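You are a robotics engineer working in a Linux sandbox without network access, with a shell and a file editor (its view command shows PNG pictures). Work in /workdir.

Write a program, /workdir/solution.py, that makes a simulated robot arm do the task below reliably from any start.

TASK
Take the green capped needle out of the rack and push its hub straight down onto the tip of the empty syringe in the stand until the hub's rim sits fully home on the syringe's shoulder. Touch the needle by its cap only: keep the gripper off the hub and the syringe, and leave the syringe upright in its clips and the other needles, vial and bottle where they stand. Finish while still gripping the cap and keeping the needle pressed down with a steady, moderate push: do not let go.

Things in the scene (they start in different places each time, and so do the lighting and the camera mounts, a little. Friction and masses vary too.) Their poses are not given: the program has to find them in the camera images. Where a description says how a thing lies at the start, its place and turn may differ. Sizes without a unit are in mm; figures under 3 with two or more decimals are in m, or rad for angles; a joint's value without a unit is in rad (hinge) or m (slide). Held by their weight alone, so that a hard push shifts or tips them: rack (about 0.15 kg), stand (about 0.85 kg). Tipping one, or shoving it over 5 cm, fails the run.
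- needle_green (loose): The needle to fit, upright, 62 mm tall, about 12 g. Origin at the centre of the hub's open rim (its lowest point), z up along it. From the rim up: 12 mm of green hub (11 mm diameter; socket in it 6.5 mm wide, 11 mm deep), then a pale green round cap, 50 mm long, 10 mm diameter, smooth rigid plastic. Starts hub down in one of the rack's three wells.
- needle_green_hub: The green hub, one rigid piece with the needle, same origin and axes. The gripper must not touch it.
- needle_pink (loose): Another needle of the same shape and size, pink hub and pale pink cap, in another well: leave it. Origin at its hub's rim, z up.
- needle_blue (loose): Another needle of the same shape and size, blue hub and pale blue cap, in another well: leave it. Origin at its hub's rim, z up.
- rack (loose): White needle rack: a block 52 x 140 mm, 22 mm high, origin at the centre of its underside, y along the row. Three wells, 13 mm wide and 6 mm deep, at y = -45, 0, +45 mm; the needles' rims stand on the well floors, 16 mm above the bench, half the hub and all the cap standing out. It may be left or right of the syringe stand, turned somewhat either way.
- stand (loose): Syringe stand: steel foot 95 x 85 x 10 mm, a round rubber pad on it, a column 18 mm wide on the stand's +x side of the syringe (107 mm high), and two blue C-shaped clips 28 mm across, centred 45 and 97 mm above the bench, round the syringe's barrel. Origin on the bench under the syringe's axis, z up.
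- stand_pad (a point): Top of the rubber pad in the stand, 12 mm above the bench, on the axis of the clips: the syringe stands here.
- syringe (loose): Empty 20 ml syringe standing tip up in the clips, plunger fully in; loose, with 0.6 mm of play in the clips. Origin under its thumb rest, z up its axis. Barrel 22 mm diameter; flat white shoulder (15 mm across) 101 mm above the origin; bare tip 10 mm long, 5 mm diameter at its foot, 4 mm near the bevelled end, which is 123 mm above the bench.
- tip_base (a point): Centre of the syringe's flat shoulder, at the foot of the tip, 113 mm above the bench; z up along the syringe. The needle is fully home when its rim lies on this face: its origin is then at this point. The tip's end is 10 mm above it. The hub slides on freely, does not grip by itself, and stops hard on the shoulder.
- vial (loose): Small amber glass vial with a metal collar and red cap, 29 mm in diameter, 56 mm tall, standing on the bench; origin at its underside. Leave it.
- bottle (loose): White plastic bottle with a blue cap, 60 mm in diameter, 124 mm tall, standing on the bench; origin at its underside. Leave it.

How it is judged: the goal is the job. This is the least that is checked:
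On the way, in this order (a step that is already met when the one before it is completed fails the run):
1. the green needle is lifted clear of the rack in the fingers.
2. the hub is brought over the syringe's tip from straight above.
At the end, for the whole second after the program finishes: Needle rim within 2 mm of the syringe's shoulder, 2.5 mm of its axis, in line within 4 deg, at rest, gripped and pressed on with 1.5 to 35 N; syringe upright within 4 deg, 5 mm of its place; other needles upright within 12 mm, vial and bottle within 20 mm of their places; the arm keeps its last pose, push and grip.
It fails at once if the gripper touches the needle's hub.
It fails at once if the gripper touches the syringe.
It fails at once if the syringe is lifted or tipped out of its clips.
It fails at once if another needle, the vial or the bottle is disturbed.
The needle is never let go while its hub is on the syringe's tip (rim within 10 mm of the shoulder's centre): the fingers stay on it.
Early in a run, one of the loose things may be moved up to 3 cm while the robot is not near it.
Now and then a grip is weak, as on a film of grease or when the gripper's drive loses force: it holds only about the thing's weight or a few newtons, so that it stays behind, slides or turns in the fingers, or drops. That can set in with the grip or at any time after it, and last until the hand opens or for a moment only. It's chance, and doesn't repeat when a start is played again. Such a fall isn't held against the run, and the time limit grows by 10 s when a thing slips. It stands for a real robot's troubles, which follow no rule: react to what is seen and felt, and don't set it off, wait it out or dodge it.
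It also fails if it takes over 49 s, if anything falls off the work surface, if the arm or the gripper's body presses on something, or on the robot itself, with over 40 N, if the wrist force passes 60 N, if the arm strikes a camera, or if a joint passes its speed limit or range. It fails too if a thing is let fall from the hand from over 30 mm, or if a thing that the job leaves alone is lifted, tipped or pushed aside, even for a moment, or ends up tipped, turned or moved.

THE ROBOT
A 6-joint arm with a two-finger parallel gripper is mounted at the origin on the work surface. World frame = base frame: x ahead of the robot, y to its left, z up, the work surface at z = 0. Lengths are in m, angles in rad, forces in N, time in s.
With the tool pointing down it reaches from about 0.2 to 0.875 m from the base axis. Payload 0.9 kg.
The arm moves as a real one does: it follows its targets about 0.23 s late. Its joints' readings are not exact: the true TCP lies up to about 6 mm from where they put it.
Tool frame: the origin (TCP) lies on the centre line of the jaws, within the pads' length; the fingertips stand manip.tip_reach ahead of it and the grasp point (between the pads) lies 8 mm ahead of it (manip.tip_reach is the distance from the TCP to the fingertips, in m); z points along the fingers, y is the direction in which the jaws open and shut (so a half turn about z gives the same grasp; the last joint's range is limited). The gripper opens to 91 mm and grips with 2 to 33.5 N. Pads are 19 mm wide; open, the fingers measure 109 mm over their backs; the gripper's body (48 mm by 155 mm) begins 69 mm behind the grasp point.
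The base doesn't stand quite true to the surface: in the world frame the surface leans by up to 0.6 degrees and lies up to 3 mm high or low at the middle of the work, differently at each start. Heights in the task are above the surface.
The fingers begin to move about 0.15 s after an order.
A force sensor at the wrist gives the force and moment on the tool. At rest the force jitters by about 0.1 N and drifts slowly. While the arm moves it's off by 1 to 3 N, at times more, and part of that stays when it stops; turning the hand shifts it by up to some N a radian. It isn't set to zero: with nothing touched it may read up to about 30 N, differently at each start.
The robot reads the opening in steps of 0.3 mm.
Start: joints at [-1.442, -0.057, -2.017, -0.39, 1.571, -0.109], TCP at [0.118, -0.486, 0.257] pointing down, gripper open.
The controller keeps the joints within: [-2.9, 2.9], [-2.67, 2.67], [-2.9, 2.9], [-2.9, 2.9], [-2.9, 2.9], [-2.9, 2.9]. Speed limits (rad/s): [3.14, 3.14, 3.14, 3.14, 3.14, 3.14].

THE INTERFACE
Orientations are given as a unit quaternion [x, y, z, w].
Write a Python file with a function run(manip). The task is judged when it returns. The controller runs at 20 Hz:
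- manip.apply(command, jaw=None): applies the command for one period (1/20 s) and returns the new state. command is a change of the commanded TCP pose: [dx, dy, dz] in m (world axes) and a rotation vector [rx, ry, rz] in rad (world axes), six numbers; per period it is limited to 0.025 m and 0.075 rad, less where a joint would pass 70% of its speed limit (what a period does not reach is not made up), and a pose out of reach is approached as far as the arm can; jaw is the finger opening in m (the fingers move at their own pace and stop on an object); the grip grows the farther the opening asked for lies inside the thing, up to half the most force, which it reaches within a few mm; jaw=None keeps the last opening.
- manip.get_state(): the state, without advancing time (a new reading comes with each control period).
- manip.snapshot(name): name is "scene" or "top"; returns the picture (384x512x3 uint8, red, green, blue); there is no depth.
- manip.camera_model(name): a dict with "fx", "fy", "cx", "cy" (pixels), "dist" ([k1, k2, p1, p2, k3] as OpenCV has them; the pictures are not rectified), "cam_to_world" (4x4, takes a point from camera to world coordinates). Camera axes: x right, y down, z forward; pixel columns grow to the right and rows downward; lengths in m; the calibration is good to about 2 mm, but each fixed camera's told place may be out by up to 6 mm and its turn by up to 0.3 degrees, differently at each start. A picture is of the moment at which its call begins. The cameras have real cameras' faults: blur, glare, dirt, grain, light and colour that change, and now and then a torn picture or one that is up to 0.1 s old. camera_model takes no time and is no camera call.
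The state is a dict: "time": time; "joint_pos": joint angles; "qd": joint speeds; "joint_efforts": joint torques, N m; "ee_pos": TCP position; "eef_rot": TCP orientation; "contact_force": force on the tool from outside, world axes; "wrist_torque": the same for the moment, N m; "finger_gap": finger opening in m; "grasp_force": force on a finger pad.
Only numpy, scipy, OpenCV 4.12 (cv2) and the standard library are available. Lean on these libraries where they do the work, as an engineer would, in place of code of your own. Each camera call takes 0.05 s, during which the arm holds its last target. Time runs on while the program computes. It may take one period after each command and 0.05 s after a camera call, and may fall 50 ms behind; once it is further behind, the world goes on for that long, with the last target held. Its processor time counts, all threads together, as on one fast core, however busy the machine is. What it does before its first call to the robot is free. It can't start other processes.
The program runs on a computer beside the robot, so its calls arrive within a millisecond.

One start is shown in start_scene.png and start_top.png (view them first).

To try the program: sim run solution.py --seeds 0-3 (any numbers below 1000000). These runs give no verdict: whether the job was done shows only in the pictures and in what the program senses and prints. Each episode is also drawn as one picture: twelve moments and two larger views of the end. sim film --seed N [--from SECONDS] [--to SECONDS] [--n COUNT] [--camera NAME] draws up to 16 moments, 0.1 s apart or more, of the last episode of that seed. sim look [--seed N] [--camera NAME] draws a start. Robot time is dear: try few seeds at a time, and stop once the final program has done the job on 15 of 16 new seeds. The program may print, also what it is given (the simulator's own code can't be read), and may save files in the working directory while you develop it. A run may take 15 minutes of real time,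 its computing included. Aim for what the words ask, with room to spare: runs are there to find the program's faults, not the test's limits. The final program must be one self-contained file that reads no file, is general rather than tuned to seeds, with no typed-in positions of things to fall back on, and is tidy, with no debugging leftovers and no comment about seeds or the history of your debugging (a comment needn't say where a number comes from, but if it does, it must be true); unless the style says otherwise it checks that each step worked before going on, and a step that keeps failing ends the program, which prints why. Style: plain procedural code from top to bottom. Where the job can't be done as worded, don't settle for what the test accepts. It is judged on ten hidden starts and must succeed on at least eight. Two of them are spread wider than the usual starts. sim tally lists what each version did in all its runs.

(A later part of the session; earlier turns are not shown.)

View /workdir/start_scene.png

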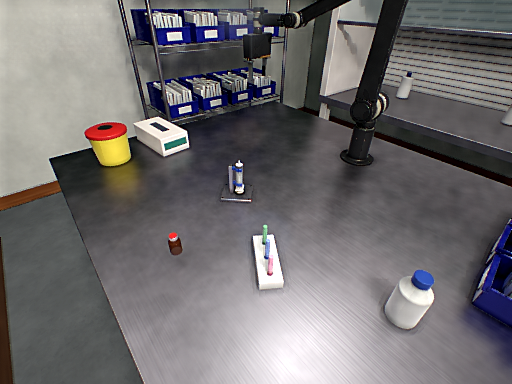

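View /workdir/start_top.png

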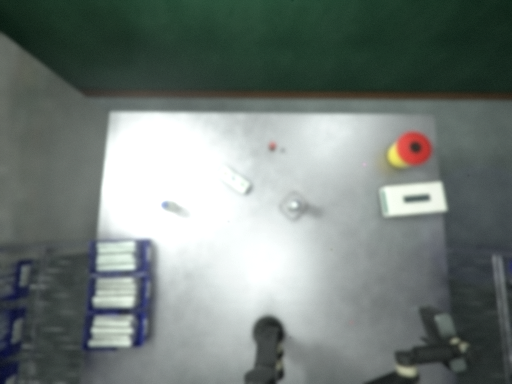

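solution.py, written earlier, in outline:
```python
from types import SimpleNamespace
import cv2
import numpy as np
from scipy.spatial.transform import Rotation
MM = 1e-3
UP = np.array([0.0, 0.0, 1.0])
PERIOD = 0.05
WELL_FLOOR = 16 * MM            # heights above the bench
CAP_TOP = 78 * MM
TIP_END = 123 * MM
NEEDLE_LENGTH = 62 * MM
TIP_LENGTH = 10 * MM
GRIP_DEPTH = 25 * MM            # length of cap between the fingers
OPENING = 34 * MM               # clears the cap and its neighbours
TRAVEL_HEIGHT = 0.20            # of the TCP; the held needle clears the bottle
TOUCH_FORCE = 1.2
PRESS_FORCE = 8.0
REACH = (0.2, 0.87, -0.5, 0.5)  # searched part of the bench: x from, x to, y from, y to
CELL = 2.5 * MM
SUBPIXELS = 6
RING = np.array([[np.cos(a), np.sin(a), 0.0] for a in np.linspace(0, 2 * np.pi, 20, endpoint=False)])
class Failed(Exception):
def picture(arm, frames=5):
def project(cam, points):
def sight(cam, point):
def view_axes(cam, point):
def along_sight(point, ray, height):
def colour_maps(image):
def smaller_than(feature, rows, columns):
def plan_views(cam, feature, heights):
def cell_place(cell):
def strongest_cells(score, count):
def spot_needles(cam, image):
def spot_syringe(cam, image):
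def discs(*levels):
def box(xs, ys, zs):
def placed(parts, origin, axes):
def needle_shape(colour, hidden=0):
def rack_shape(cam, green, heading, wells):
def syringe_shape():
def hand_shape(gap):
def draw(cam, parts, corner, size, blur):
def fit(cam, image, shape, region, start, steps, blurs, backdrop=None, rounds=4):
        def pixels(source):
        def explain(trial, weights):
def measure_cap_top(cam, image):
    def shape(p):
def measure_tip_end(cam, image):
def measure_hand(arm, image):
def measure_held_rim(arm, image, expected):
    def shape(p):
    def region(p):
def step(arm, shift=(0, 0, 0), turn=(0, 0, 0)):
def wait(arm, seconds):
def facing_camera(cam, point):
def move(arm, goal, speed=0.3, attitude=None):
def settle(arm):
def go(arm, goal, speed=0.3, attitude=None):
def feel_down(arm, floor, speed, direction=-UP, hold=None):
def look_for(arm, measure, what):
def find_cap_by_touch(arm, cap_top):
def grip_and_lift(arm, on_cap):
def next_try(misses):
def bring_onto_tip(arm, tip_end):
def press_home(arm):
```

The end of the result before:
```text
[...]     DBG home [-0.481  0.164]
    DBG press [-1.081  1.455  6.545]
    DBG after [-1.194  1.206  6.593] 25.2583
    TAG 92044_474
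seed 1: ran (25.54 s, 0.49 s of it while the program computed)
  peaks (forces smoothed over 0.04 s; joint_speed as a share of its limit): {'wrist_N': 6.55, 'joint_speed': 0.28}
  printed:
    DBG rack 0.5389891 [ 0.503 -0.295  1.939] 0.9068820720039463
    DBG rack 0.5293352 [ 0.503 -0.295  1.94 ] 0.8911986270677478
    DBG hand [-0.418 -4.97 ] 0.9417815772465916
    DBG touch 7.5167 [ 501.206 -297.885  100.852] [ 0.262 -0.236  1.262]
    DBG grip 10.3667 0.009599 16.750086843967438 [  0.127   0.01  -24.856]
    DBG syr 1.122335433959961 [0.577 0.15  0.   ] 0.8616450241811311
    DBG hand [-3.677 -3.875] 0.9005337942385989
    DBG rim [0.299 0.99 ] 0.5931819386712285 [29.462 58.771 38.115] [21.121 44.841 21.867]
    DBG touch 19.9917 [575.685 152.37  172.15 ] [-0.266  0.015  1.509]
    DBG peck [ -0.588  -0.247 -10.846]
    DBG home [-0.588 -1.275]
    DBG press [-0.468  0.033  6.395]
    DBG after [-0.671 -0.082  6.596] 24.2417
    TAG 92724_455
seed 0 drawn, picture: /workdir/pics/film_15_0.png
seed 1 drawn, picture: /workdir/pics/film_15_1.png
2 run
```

View /workdir/pics/film_15_0.png

```bash
cd /workdir; cat > a2.py <<'E'
import sys,pickle,numpy as np,cv2
from solution import project
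rows=[]
for t in sys.argv[1:]:
    cam,log,pics=pickle.load(open(f'd/r{t}.pkl','rb'))
    o=[]
    for s,im in pics[1:][-5:]:
        u,v=project(cam,s['ee_pos']).round().astype(int)
        c=np.pad(np.float32(im),((50,50),(50,50),(0,0)))[v+50-30:v+50+45,u+50-35:u+50+35,::-1]
        o.append(cv2.resize(np.uint8(255*(c/255)**.7),None,fx=5,fy=5,interpolation=0))
    while len(o)<5:o.append(o[0]*0)
    rows.append(np.hstack(o))
cv2.imwrite('a.png',np.vstack(rows))
E
python3 a2.py 92044_474 92724_455; cat > a3.py <<'E'
import sys,pickle,numpy as np
np.set_printoptions(precision=2,suppress=True,linewidth=200)
cam,log,pics=pickle.load(open(f'd/r{sys.argv[1]}.pkl','rb'))
for s in log[::int(sys.argv[4])]:
    if float(sys.argv[2])<s['time']<float(sys.argv[3]): print('%.2f'%s['time'],s['cmd'][:3]*1e3,s['ee_pos']*1e3,s['contact_force'],'%.1f %.1f'%(s['finger_gap']*1e3,s['grasp_force']))
E
python3 a3.py 92044_474 0 30 3
```

View /workdir/a.png

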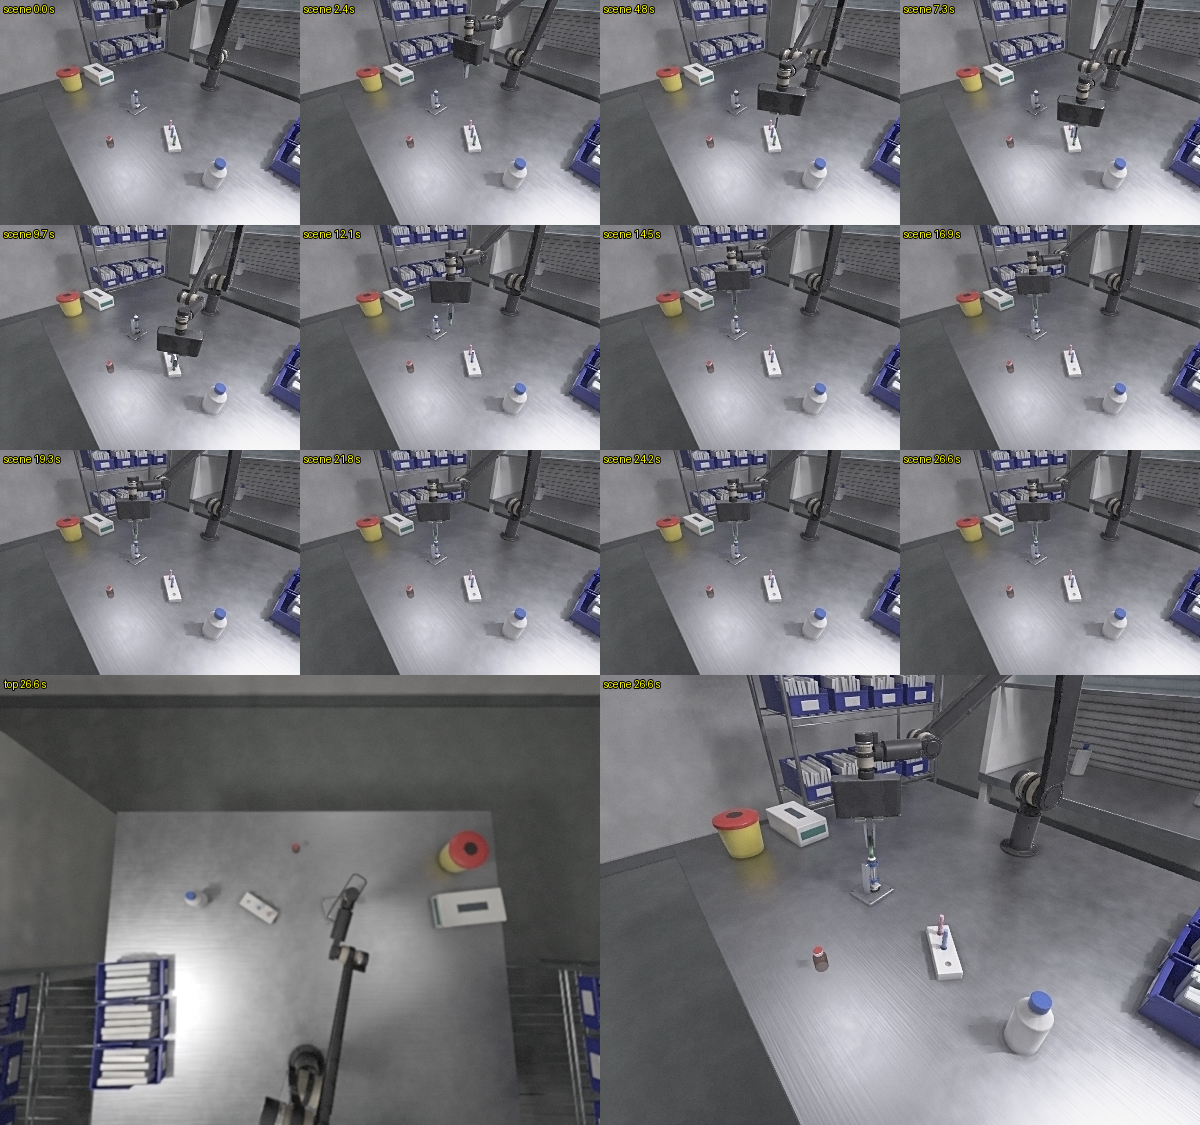

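```text
0.48 [ 0.43  0.65 -0.05] [ 117.61 -484.58  254.64] [  3.49   6.41 -11.29] 91.0 0.0
0.63 [ 2.86  4.34 -0.34] [ 117.6  -484.41  254.94] [  3.35   6.64 -11.43] 88.0 0.0
0.78 [ 5.01  7.6  -0.6 ] [ 121.37 -478.68  255.78] [  1.84   6.46 -10.92] 67.9 0.0
0.93 [ 6.87 10.43 -0.82] [ 132.32 -463.3   255.34] [  2.51   5.9  -12.74] 45.3 0.0
1.08 [ 8.46 12.84 -1.01] [ 149.19 -439.19  254.08] [  2.02   8.23 -10.5 ] 23.2 0.0
1.23 [ 9.77 14.83 -1.17] [ 171.2  -406.96  251.87] [  1.8    7.36 -11.45] 3.0 0.0
1.38 [10.8  16.39 -1.29] [ 197.79 -367.79  248.93] [  2.03   8.99 -10.76] 0.3 0.0
1.53 [11.54 17.52 -1.38] [ 228.13 -323.02  245.4 ] [ -1.17   7.75 -12.21] 0.3 0.0
1.68 [12.01 18.23 -1.44] [ 261.27 -273.97  241.37] [ -1.32   5.75 -11.84] 0.3 0.0
1.83 [12.2  18.51 -1.46] [ 295.99 -221.69  236.78] [ -1.7    6.2  -11.15] 0.3 0.0
1.98 [12.1  18.37 -1.45] [ 331.86 -167.48  232.86] [ -2.61   3.97 -10.3 ] 0.3 0.0
2.13 [11.73 17.8  -1.41] [ 367.37 -110.98  227.3 ] [-4.45  4.52 -9.84] 0.3 0.0
2.28 [11.08 16.81 -1.33] [402.24 -57.37 223.49] [ -2.18   5.42 -10.2 ] 0.3 0.0
2.43 [10.14 15.39 -1.22] [436.1   -4.48 219.84] [ -3.36   3.11 -13.38] 0.3 0.0
2.58 [ 8.93 13.55 -1.07] [467.77  45.01 216.24] [ -5.57   1.38 -10.71] 0.3 0.0
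2.73 [ 7.43 11.28 -0.89] [496.56  90.22 212.76] [ -3.26   2.29 -13.86] 0.3 0.0
2.88 [ 5.66  8.59 -0.68] [521.6  129.75 209.54] [ -4.58  -1.83 -10.85] 0.3 0.0
3.03 [ 3.61  5.47 -0.43] [542.36 162.27 207.02] [-3.98 -1.74 -8.73] 0.3 0.0
3.18 [ 1.27  1.93 -0.15] [557.38 186.33 204.87] [ -4.87  -1.67 -11.91] 0.3 0.0
3.33 [ 0.   -0.   -4.79] [566.84 200.08 203.57] [ -4.29  -1.81 -11.81] 0.3 0.0
3.48 [ 0.   -0.   -9.32] [571.39 204.48 198.4 ] [ -5.15  -0.75 -11.55] 0.3 0.0
3.63 [ 0.   -0.   -7.06] [573.99 205.58 181.69] [ -5.72  -1.9  -12.85] 0.3 0.0
3.78 [0. 0. 0.] [573.91 205.64 158.65] [ -4.6   -2.19 -10.61] 0.3 0.0
3.93 [0. 0. 0.] [573.58 205.48 145.46] [ -5.39  -1.18 -12.22] 0.3 0.0
4.08 [0. 0. 0.] [573.64 205.52 141.72] [ -4.74  -1.85 -11.24] 0.3 0.0
4.23 [0. 0. 0.] [573.55 205.53 140.64] [ -4.62  -1.72 -11.18] 0.3 0.0
4.38 [0. 0. 0.] [573.44 205.52 140.21] [ -4.91  -1.55 -11.45] 0.3 0.0
5.03 [ 0.59  0.68 -1.42] [573.31 205.48 139.87] [ -4.83  -1.58 -11.39] 0.3 0.0
5.17 [ 2.54  2.91 -6.07] [573.76 205.49 137.74] [ -5.39  -3.16 -11.31] 0.3 0.0
5.33 [ 1.57  1.79 -3.75] [577.89 209.43 127.53] [ -5.11  -1.72 -12.17] 0.3 0.0
5.47 [0. 0. 0.] [583.16 216.11 114.53] [ -4.87  -1.7  -11.32] 0.3 0.0
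5.62 [0. 0. 0.] [585.25 221.56 108.69] [ -5.15  -1.42 -11.33] 0.3 0.0
5.78 [0. 0. 0.] [586.56 221.84 107.41] [ -4.68  -1.93 -11.07] 0.3 0.0
5.92 [0. 0. 0.] [586.98 221.63 107.09] [ -4.53  -1.65 -11.04] 0.3 0.0
6.08 [0. 0. 0.] [587.06 221.58 106.94] [ -4.79  -1.59 -11.22] 0.3 0.0
6.22 [-0.19 -0.14 -0.25] [587.07 221.54 106.87] [ -4.83  -1.71 -11.45] 0.3 0.0
6.38 [-0.19 -0.14 -0.25] [587.29 221.58 107.01] [ -4.51  -1.54 -11.51] 0.3 0.0
6.53 [-0.19 -0.14 -0.25] [587.26 221.56 106.89] [ -5.02  -1.96 -11.34] 0.3 0.0
6.67 [-0.19 -0.14 -0.25] [586.24 220.99 105.67] [ -4.71  -1.55 -11.03] 0.3 0.0
6.83 [-0.19 -0.14 -0.25] [585.48 220.27 104.63] [ -4.59  -1.6  -11.25] 0.3 0.0
6.97 [-0.19 -0.14 -0.25] [585.13 219.6  104.02] [ -4.81  -1.44 -10.09] 0.3 0.5
7.12 [-0.1  -0.18  1.09] [585.38 218.44 103.87] [-4.85 -1.61 -8.61] 0.3 1.2
7.28 [0. 0. 0.] [584.74 218.86 103.92] [-4.54 -1.5  -9.46] 0.3 1.1
7.42 [0. 0. 0.] [583.51 218.93 104.62] [ -5.09  -1.54 -11.43] 3.6 0.0
7.58 [0. 0. 0.] [584.14 219.27 106.7 ] [ -4.4   -1.35 -11.63] 23.8 0.0
7.72 [0. 0. 0.] [584.63 219.41 107.9 ] [ -4.84  -1.35 -11.59] 33.4 0.0
7.88 [0. 0. 0.] [584.84 219.47 108.41] [ -4.5   -1.26 -11.39] 34.1 0.0
8.03 [ 0.    0.   -0.58] [584.95 219.47 108.62] [ -4.57  -1.6  -11.45] 34.1 0.0
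8.18 [ 0.    0.02 -3.05] [585.04 219.46 108.68] [ -4.9   -1.28 -11.51] 34.1 0.0
8.32 [ 0.    0.03 -3.67] [586.44 219.84 105.94] [ -4.67  -2.81 -10.28] 34.1 0.0
8.47 [ 0.    0.02 -2.43] [585.86 219.67  95.95] [ -5.49  -2.01 -10.76] 34.1 0.0
8.62 [0. 0. 0.] [585.27 219.5   86.06] [ -4.78  -2.9  -12.05] 34.1 0.0
8.78 [0. 0. 0.] [585.12 219.46  81.08] [ -3.8   -1.72 -11.45] 34.1 0.0
8.93 [0. 0. 0.] [585.22 219.48  79.77] [ -4.93  -1.67 -10.98] 34.1 0.0
9.07 [0. 0. 0.] [585.22 219.48  79.41] [ -4.91  -1.84 -11.09] 34.1 0.0
9.22 [0. 0. 0.] [585.19 219.47  79.26] [ -4.97  -1.88 -11.28] 34.1 0.0
9.38 [0. 0. 0.] [585.16 219.46  79.2 ] [ -4.78  -1.68 -11.07] 24.8 0.0
9.53 [0. 0. 0.] [585.15 219.46  79.17] [ -4.79  -1.75 -11.2 ] 12.6 0.0
9.68 [0. 0. 0.] [585.14 219.37  79.14] [ -4.9   -1.98 -11.14] 9.6 16.7
9.82 [0. 0. 0.] [585.14 219.36  79.14] [ -4.76  -1.94 -11.29] 9.6 16.7
9.97 [0.   0.   0.47] [585.14 219.37  79.13] [ -4.92  -1.87 -11.17] 9.6 16.7
10.12 [0.   0.   2.36] [585.12 219.36  79.12] [ -4.64  -1.66 -11.24] 9.6 16.7
10.28 [0.   0.   2.63] [584.08 218.9   81.02] [ -5.15  -2.21 -11.62] 9.6 16.7
10.43 [0.   0.   1.28] [584.2  219.3   88.24] [ -4.5   -1.51 -11.29] 9.6 16.7
10.57 [0.   0.   4.72] [584.79 219.7   95.26] [ -4.84  -1.96 -10.91] 9.6 16.7
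10.72 [ 0.    0.   10.49] [584.49 219.61 102.53] [ -4.18  -2.17 -11.59] 9.6 16.7
10.88 [ 0.    0.   11.32] [584.91 219.68 122.37] [ -5.32  -2.66 -11.96] 9.6 16.7
11.03 [0.   0.   7.19] [585.6  219.87 151.95] [ -4.18  -3.08 -10.54] 9.6 16.7
11.18 [-0.13 -1.19  0.03] [586.02 219.99 180.15] [ -6.4   -1.02 -11.47] 9.6 16.7
11.32 [-0.79 -7.45  0.19] [584.97 219.84 194.6 ] [ -6.    -0.63 -11.13] 9.6 16.7
11.47 [ -1.28 -12.15   0.31] [584.33 208.52 199.86] [ -4.38  -1.4  -13.59] 9.6 16.7
11.62 [ -1.61 -15.28   0.39] [581.57 182.88 201.1 ] [ -5.33  -2.53 -10.39] 9.6 16.7
11.78 [ -1.78 -16.85   0.43] [578.19 145.26 202.41] [ -5.    -3.38 -10.3 ] 9.6 16.7
11.93 [ -1.78 -16.85   0.43] [573.93  99.54 203.71] [ -2.71  -4.43 -10.78] 9.6 16.7
12.07 [ -1.61 -15.28   0.39] [569.06  50.19 205.01] [ -3.55  -2.2  -12.1 ] 9.6 16.7
12.22 [ -1.28 -12.15   0.31] [564.14   0.6  206.38] [ -4.02  -3.93 -10.06] 9.6 16.7
12.38 [-0.79 -7.45  0.19] [559.26 -43.29 207.53] [ -4.53  -3.47 -12.89] 9.6 16.7
12.53 [-0.13 -1.19  0.03] [555.03 -75.5  208.07] [ -4.52  -2.31 -11.29] 9.6 16.7
12.68 [0. 0. 0.] [552.04 -92.82 207.79] [ -4.34  -4.69 -11.72] 9.6 16.7
12.82 [0. 0. 0.] [551.16 -97.53 207.71] [ -3.72  -3.91 -11.47] 9.6 16.7
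12.97 [0. 0. 0.] [551.15 -98.29 207.86] [ -3.53  -4.17 -11.23] 9.6 16.7
13.12 [0. 0. 0.] [551.42 -97.94 208.12] [ -3.78  -4.05 -11.05] 9.6 16.7
13.28 [0. 0. 0.] [551.91 -96.32 208.24] [ -4.14  -3.84 -12.2 ] 9.6 16.7
13.43 [0. 0. 0.] [551.65 -97.67 208.29] [ -3.83  -3.43 -10.98] 9.6 16.7
13.57 [0. 0. 0.] [551.5  -98.4  208.29] [ -3.99  -3.86 -11.57] 9.6 16.7
14.11 [-1.36 -2.75  0.  ] [551.46 -98.78 207.97] [ -3.94  -3.7  -11.2 ] 9.6 16.7
14.26 [ 0.   -0.   -1.68] [ 551.19 -100.64  207.99] [ -3.61  -4.2  -11.97] 9.6 16.7
14.41 [ 0.   -0.   -4.01] [ 548.86 -105.98  206.5 ] [ -3.28  -4.33 -11.24] 9.6 16.7
14.56 [0. 0. 0.] [ 547.68 -107.9   199.36] [ -3.63  -4.13 -11.64] 9.6 16.7
14.71 [0. 0. 0.] [ 547.43 -106.98  194.02] [ -3.91  -3.99 -11.5 ] 9.6 16.7
14.86 [0. 0. 0.] [ 547.95 -105.26  192.54] [ -4.08  -4.26 -11.74] 9.6 16.7
15.01 [0. 0. 0.] [ 547.6  -106.38  192.07] [ -4.1   -4.09 -11.48] 9.6 16.7
15.16 [0. 0. 0.] [ 547.58 -106.42  191.89] [ -4.09  -3.9  -11.42] 9.6 16.7
15.31 [-0.    0.02 -0.25] [ 547.53 -106.61  191.82] [ -4.03  -4.04 -11.38] 9.6 16.7
15.46 [ 0.    0.03 -0.25] [ 547.53 -106.69  191.63] [ -3.78  -3.87 -11.14] 9.6 16.7
15.61 [ 0.    0.03 -0.25] [ 547.51 -106.67  191.05] [ -3.72  -4.24 -11.39] 9.6 16.7
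15.76 [ 0.01  0.03 -0.25] [ 547.5  -106.64  190.34] [ -3.24  -3.95 -11.38] 9.6 16.7
15.91 [ 0.01  0.03 -0.25] [ 547.5  -106.63  189.6 ] [ -3.74  -3.58 -11.59] 9.6 16.7
16.06 [ 0.01  0.03 -0.25] [ 547.5  -106.63  188.86] [ -3.54  -3.99 -11.34] 9.6 16.7
16.21 [ 0.01  0.03 -0.25] [ 547.5  -106.62  188.11] [ -3.82  -4.14 -11.54] 9.6 16.7
16.36 [ 0.    0.03 -0.25] [ 547.5  -106.63  187.36] [ -3.81  -4.13 -11.25] 9.6 16.7
16.51 [ 0.    0.02 -0.25] [ 547.53 -106.46  186.61] [ -3.74  -3.72 -11.27] 9.6 16.7
16.66 [-0.   -0.01 -0.25] [ 547.58 -106.23  185.86] [ -3.91  -3.82 -11.28] 9.6 16.7
16.81 [-0.01 -0.03 -0.25] [ 547.61 -106.09  185.11] [ -3.86  -3.73 -11.4 ] 9.6 16.7
16.96 [-0.01 -0.04 -0.25] [ 547.61 -106.07  184.36] [ -3.85  -4.27 -11.49] 9.6 16.7
17.11 [-0.01 -0.04 -0.25] [ 547.75 -106.11  183.84] [ -3.83  -3.86 -10.16] 9.6 16.7
17.26 [0.   0.   0.83] [ 548.01 -106.19  183.68] [-3.94 -3.97 -9.74] 9.6 16.7
17.41 [-0.57 -0.93  0.  ] [ 547.47 -106.03  183.54] [-3.66 -4.19 -9.76] 9.6 16.7
17.56 [ 0.   -0.   -1.25] [ 546.3  -105.91  184.29] [ -4.19  -3.74 -12.46] 9.6 16.7
17.71 [0. 0. 0.] [ 545.76 -108.23  185.5 ] [ -4.83  -3.85 -11.56] 9.6 16.7
17.86 [0. 0. 0.] [ 545.65 -110.43  185.74] [ -3.79  -3.5  -11.56] 9.6 16.7
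18.01 [0. 0. 0.] [ 545.47 -110.25  185.37] [ -3.95  -3.74 -11.38] 9.6 16.7
18.16 [0. 0. 0.] [ 545.59 -109.33  185.21] [ -3.83  -3.95 -11.56] 9.6 16.7
18.31 [0. 0. 0.] [ 545.37 -109.86  185.16] [ -3.64  -4.19 -11.23] 9.6 16.7
18.46 [ 0.01  0.04 -0.25] [ 545.29 -110.07  185.13] [ -3.78  -4.21 -11.45] 9.6 16.7
18.61 [ 0.01  0.05 -0.25] [ 545.3  -110.08  185.07] [ -3.84  -4.19 -11.4 ] 9.6 16.7
18.76 [ 0.01  0.05 -0.25] [ 545.32 -110.08  184.96] [ -3.85  -4.11 -11.36] 9.6 16.7
18.91 [ 0.    0.04 -0.25] [ 545.37 -110.02  184.42] [ -3.41  -4.23 -11.43] 9.6 16.7
19.06 [ 0.01  0.04 -0.25] [ 545.32 -109.97  183.2 ] [ -3.77  -4.33 -11.29] 9.6 16.7
19.21 [ 0.    0.01 -0.25] [ 545.36 -109.77  182.15] [ -3.97  -3.88 -11.24] 9.6 16.7
19.36 [ 0.    0.   -0.25] [ 545.37 -109.67  181.26] [ -4.13  -4.17 -12.06] 9.6 16.7
19.51 [ 0.   -0.01 -0.25] [ 545.41 -109.5   180.47] [ -3.71  -4.1  -11.32] 9.6 16.7
19.66 [-0.   -0.03 -0.25] [ 545.43 -109.38  179.7 ] [ -3.86  -3.48 -11.19] 9.6 16.7
19.81 [-0.01 -0.04 -0.25] [ 545.45 -109.37  178.96] [ -3.63  -3.93 -11.34] 9.6 16.7
19.96 [-0.01 -0.04 -0.25] [ 545.45 -109.37  178.21] [ -3.8   -3.98 -10.96] 9.6 16.7
20.11 [-0.01 -0.04 -0.25] [ 545.45 -109.37  177.46] [ -3.46  -4.1  -11.22] 9.6 16.7
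20.26 [-0.01 -0.04 -0.25] [ 545.45 -109.37  176.7 ] [ -3.69  -3.89 -11.2 ] 9.6 16.7
20.41 [-0.01 -0.04 -0.25] [ 545.46 -109.37  175.96] [ -3.86  -3.83 -11.24] 9.6 16.7
20.56 [-0.01 -0.03 -0.25] [ 545.44 -109.47  175.21] [ -3.52  -4.01 -11.43] 9.6 16.7
20.71 [-0.01 -0.02 -0.25] [ 545.46 -109.53  174.47] [ -3.5   -3.89 -11.76] 9.6 16.7
20.86 [-0.01 -0.02 -0.25] [ 545.59 -109.68  173.95] [ -3.76  -4.08 -10.36] 9.6 16.7
21.01 [0.   0.   2.55] [ 545.97 -109.93  173.93] [-4.32 -3.69 -9.  ] 9.6 16.7
21.16 [-0.   -0.   -0.06] [ 545.93 -109.94  173.88] [-4.04 -3.83 -7.91] 9.6 16.7
21.31 [-0.   -0.   -0.04] [ 545.51 -109.94  173.84] [-4.14 -3.57 -7.37] 9.6 16.7
21.46 [-0.   -0.   -0.05] [ 545.26 -110.    173.85] [-3.78 -3.42 -7.76] 9.6 16.7
21.61 [-0.   -0.   -0.06] [ 545.19 -110.06  173.87] [-3.73 -3.47 -8.16] 9.6 16.7
21.76 [-0.   -0.   -0.06] [ 545.17 -110.1   173.87] [-3.72 -3.42 -8.08] 9.6 16.7
21.91 [-0.   -0.   -0.06] [ 545.16 -110.12  173.87] [-3.64 -3.51 -8.06] 9.6 16.7
22.06 [-0.   -0.   -0.06] [ 545.19 -110.14  173.88] [-3.68 -3.47 -8.36] 9.6 16.7
22.21 [-0.   -0.   -0.07] [ 545.26 -110.17  173.91] [-3.62 -3.58 -9.45] 9.6 16.7
22.36 [-0.   -0.   -0.07] [ 545.31 -110.18  173.91] [-3.87 -3.26 -9.03] 9.6 16.7
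22.51 [-0.   -0.   -0.07] [ 545.35 -110.19  173.9 ] [-3.84 -3.26 -8.76] 9.6 16.7
22.66 [-0.   -0.   -0.06] [ 545.49 -110.23  173.87] [-4.02 -3.35 -7.89] 9.6 16.7
22.81 [-0.   -0.   -0.04] [ 545.65 -110.27  173.83] [-4.3  -3.15 -6.59] 9.6 16.7
22.96 [-0.   -0.   -0.03] [ 545.76 -110.29  173.8 ] [-4.64 -2.78 -5.74] 9.6 16.7
23.11 [-0.   -0.   -0.03] [ 545.82 -110.3   173.8 ] [-4.57 -2.94 -5.41] 9.6 16.7
23.26 [-0.   -0.   -0.03] [ 545.87 -110.31  173.8 ] [-4.68 -2.87 -5.28] 9.6 16.8
23.41 [-0.   -0.   -0.02] [ 545.91 -110.32  173.8 ] [-4.84 -2.76 -5.1 ] 9.6 16.8
23.56 [-0.   -0.   -0.02] [ 545.94 -110.33  173.79] [-4.75 -2.72 -4.98] 9.6 16.8
23.71 [-0.   -0.   -0.02] [ 545.98 -110.33  173.79] [-5.02 -2.71 -4.94] 9.6 16.8
23.86 [-0.   -0.   -0.02] [ 546.   -110.34  173.78] [-5.02 -2.71 -4.84] 9.6 16.8
24.01 [-0.   -0.   -0.02] [ 546.03 -110.34  173.78] [-5.28 -2.68 -4.59] 9.6 16.8
24.41 [0. 0. 0.] [ 546.09 -110.37  173.78] [-4.95 -2.67 -4.67] 9.6 16.8
24.56 [0. 0. 0.] [ 546.09 -110.37  173.78] [-4.92 -2.79 -4.73] 9.6 16.8
24.71 [0. 0. 0.] [ 546.09 -110.37  173.78] [-4.9  -2.86 -4.73] 9.6 16.8
24.86 [0. 0. 0.] [ 546.09 -110.37  173.78] [-4.75 -2.75 -4.68] 9.6 16.8
25.01 [0. 0. 0.] [ 546.09 -110.37  173.78] [-5.09 -2.76 -4.59] 9.6 16.8
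25.16 [0. 0. 0.] [ 546.09 -110.37  173.78] [-4.93 -2.91 -4.63] 9.6 16.8
```

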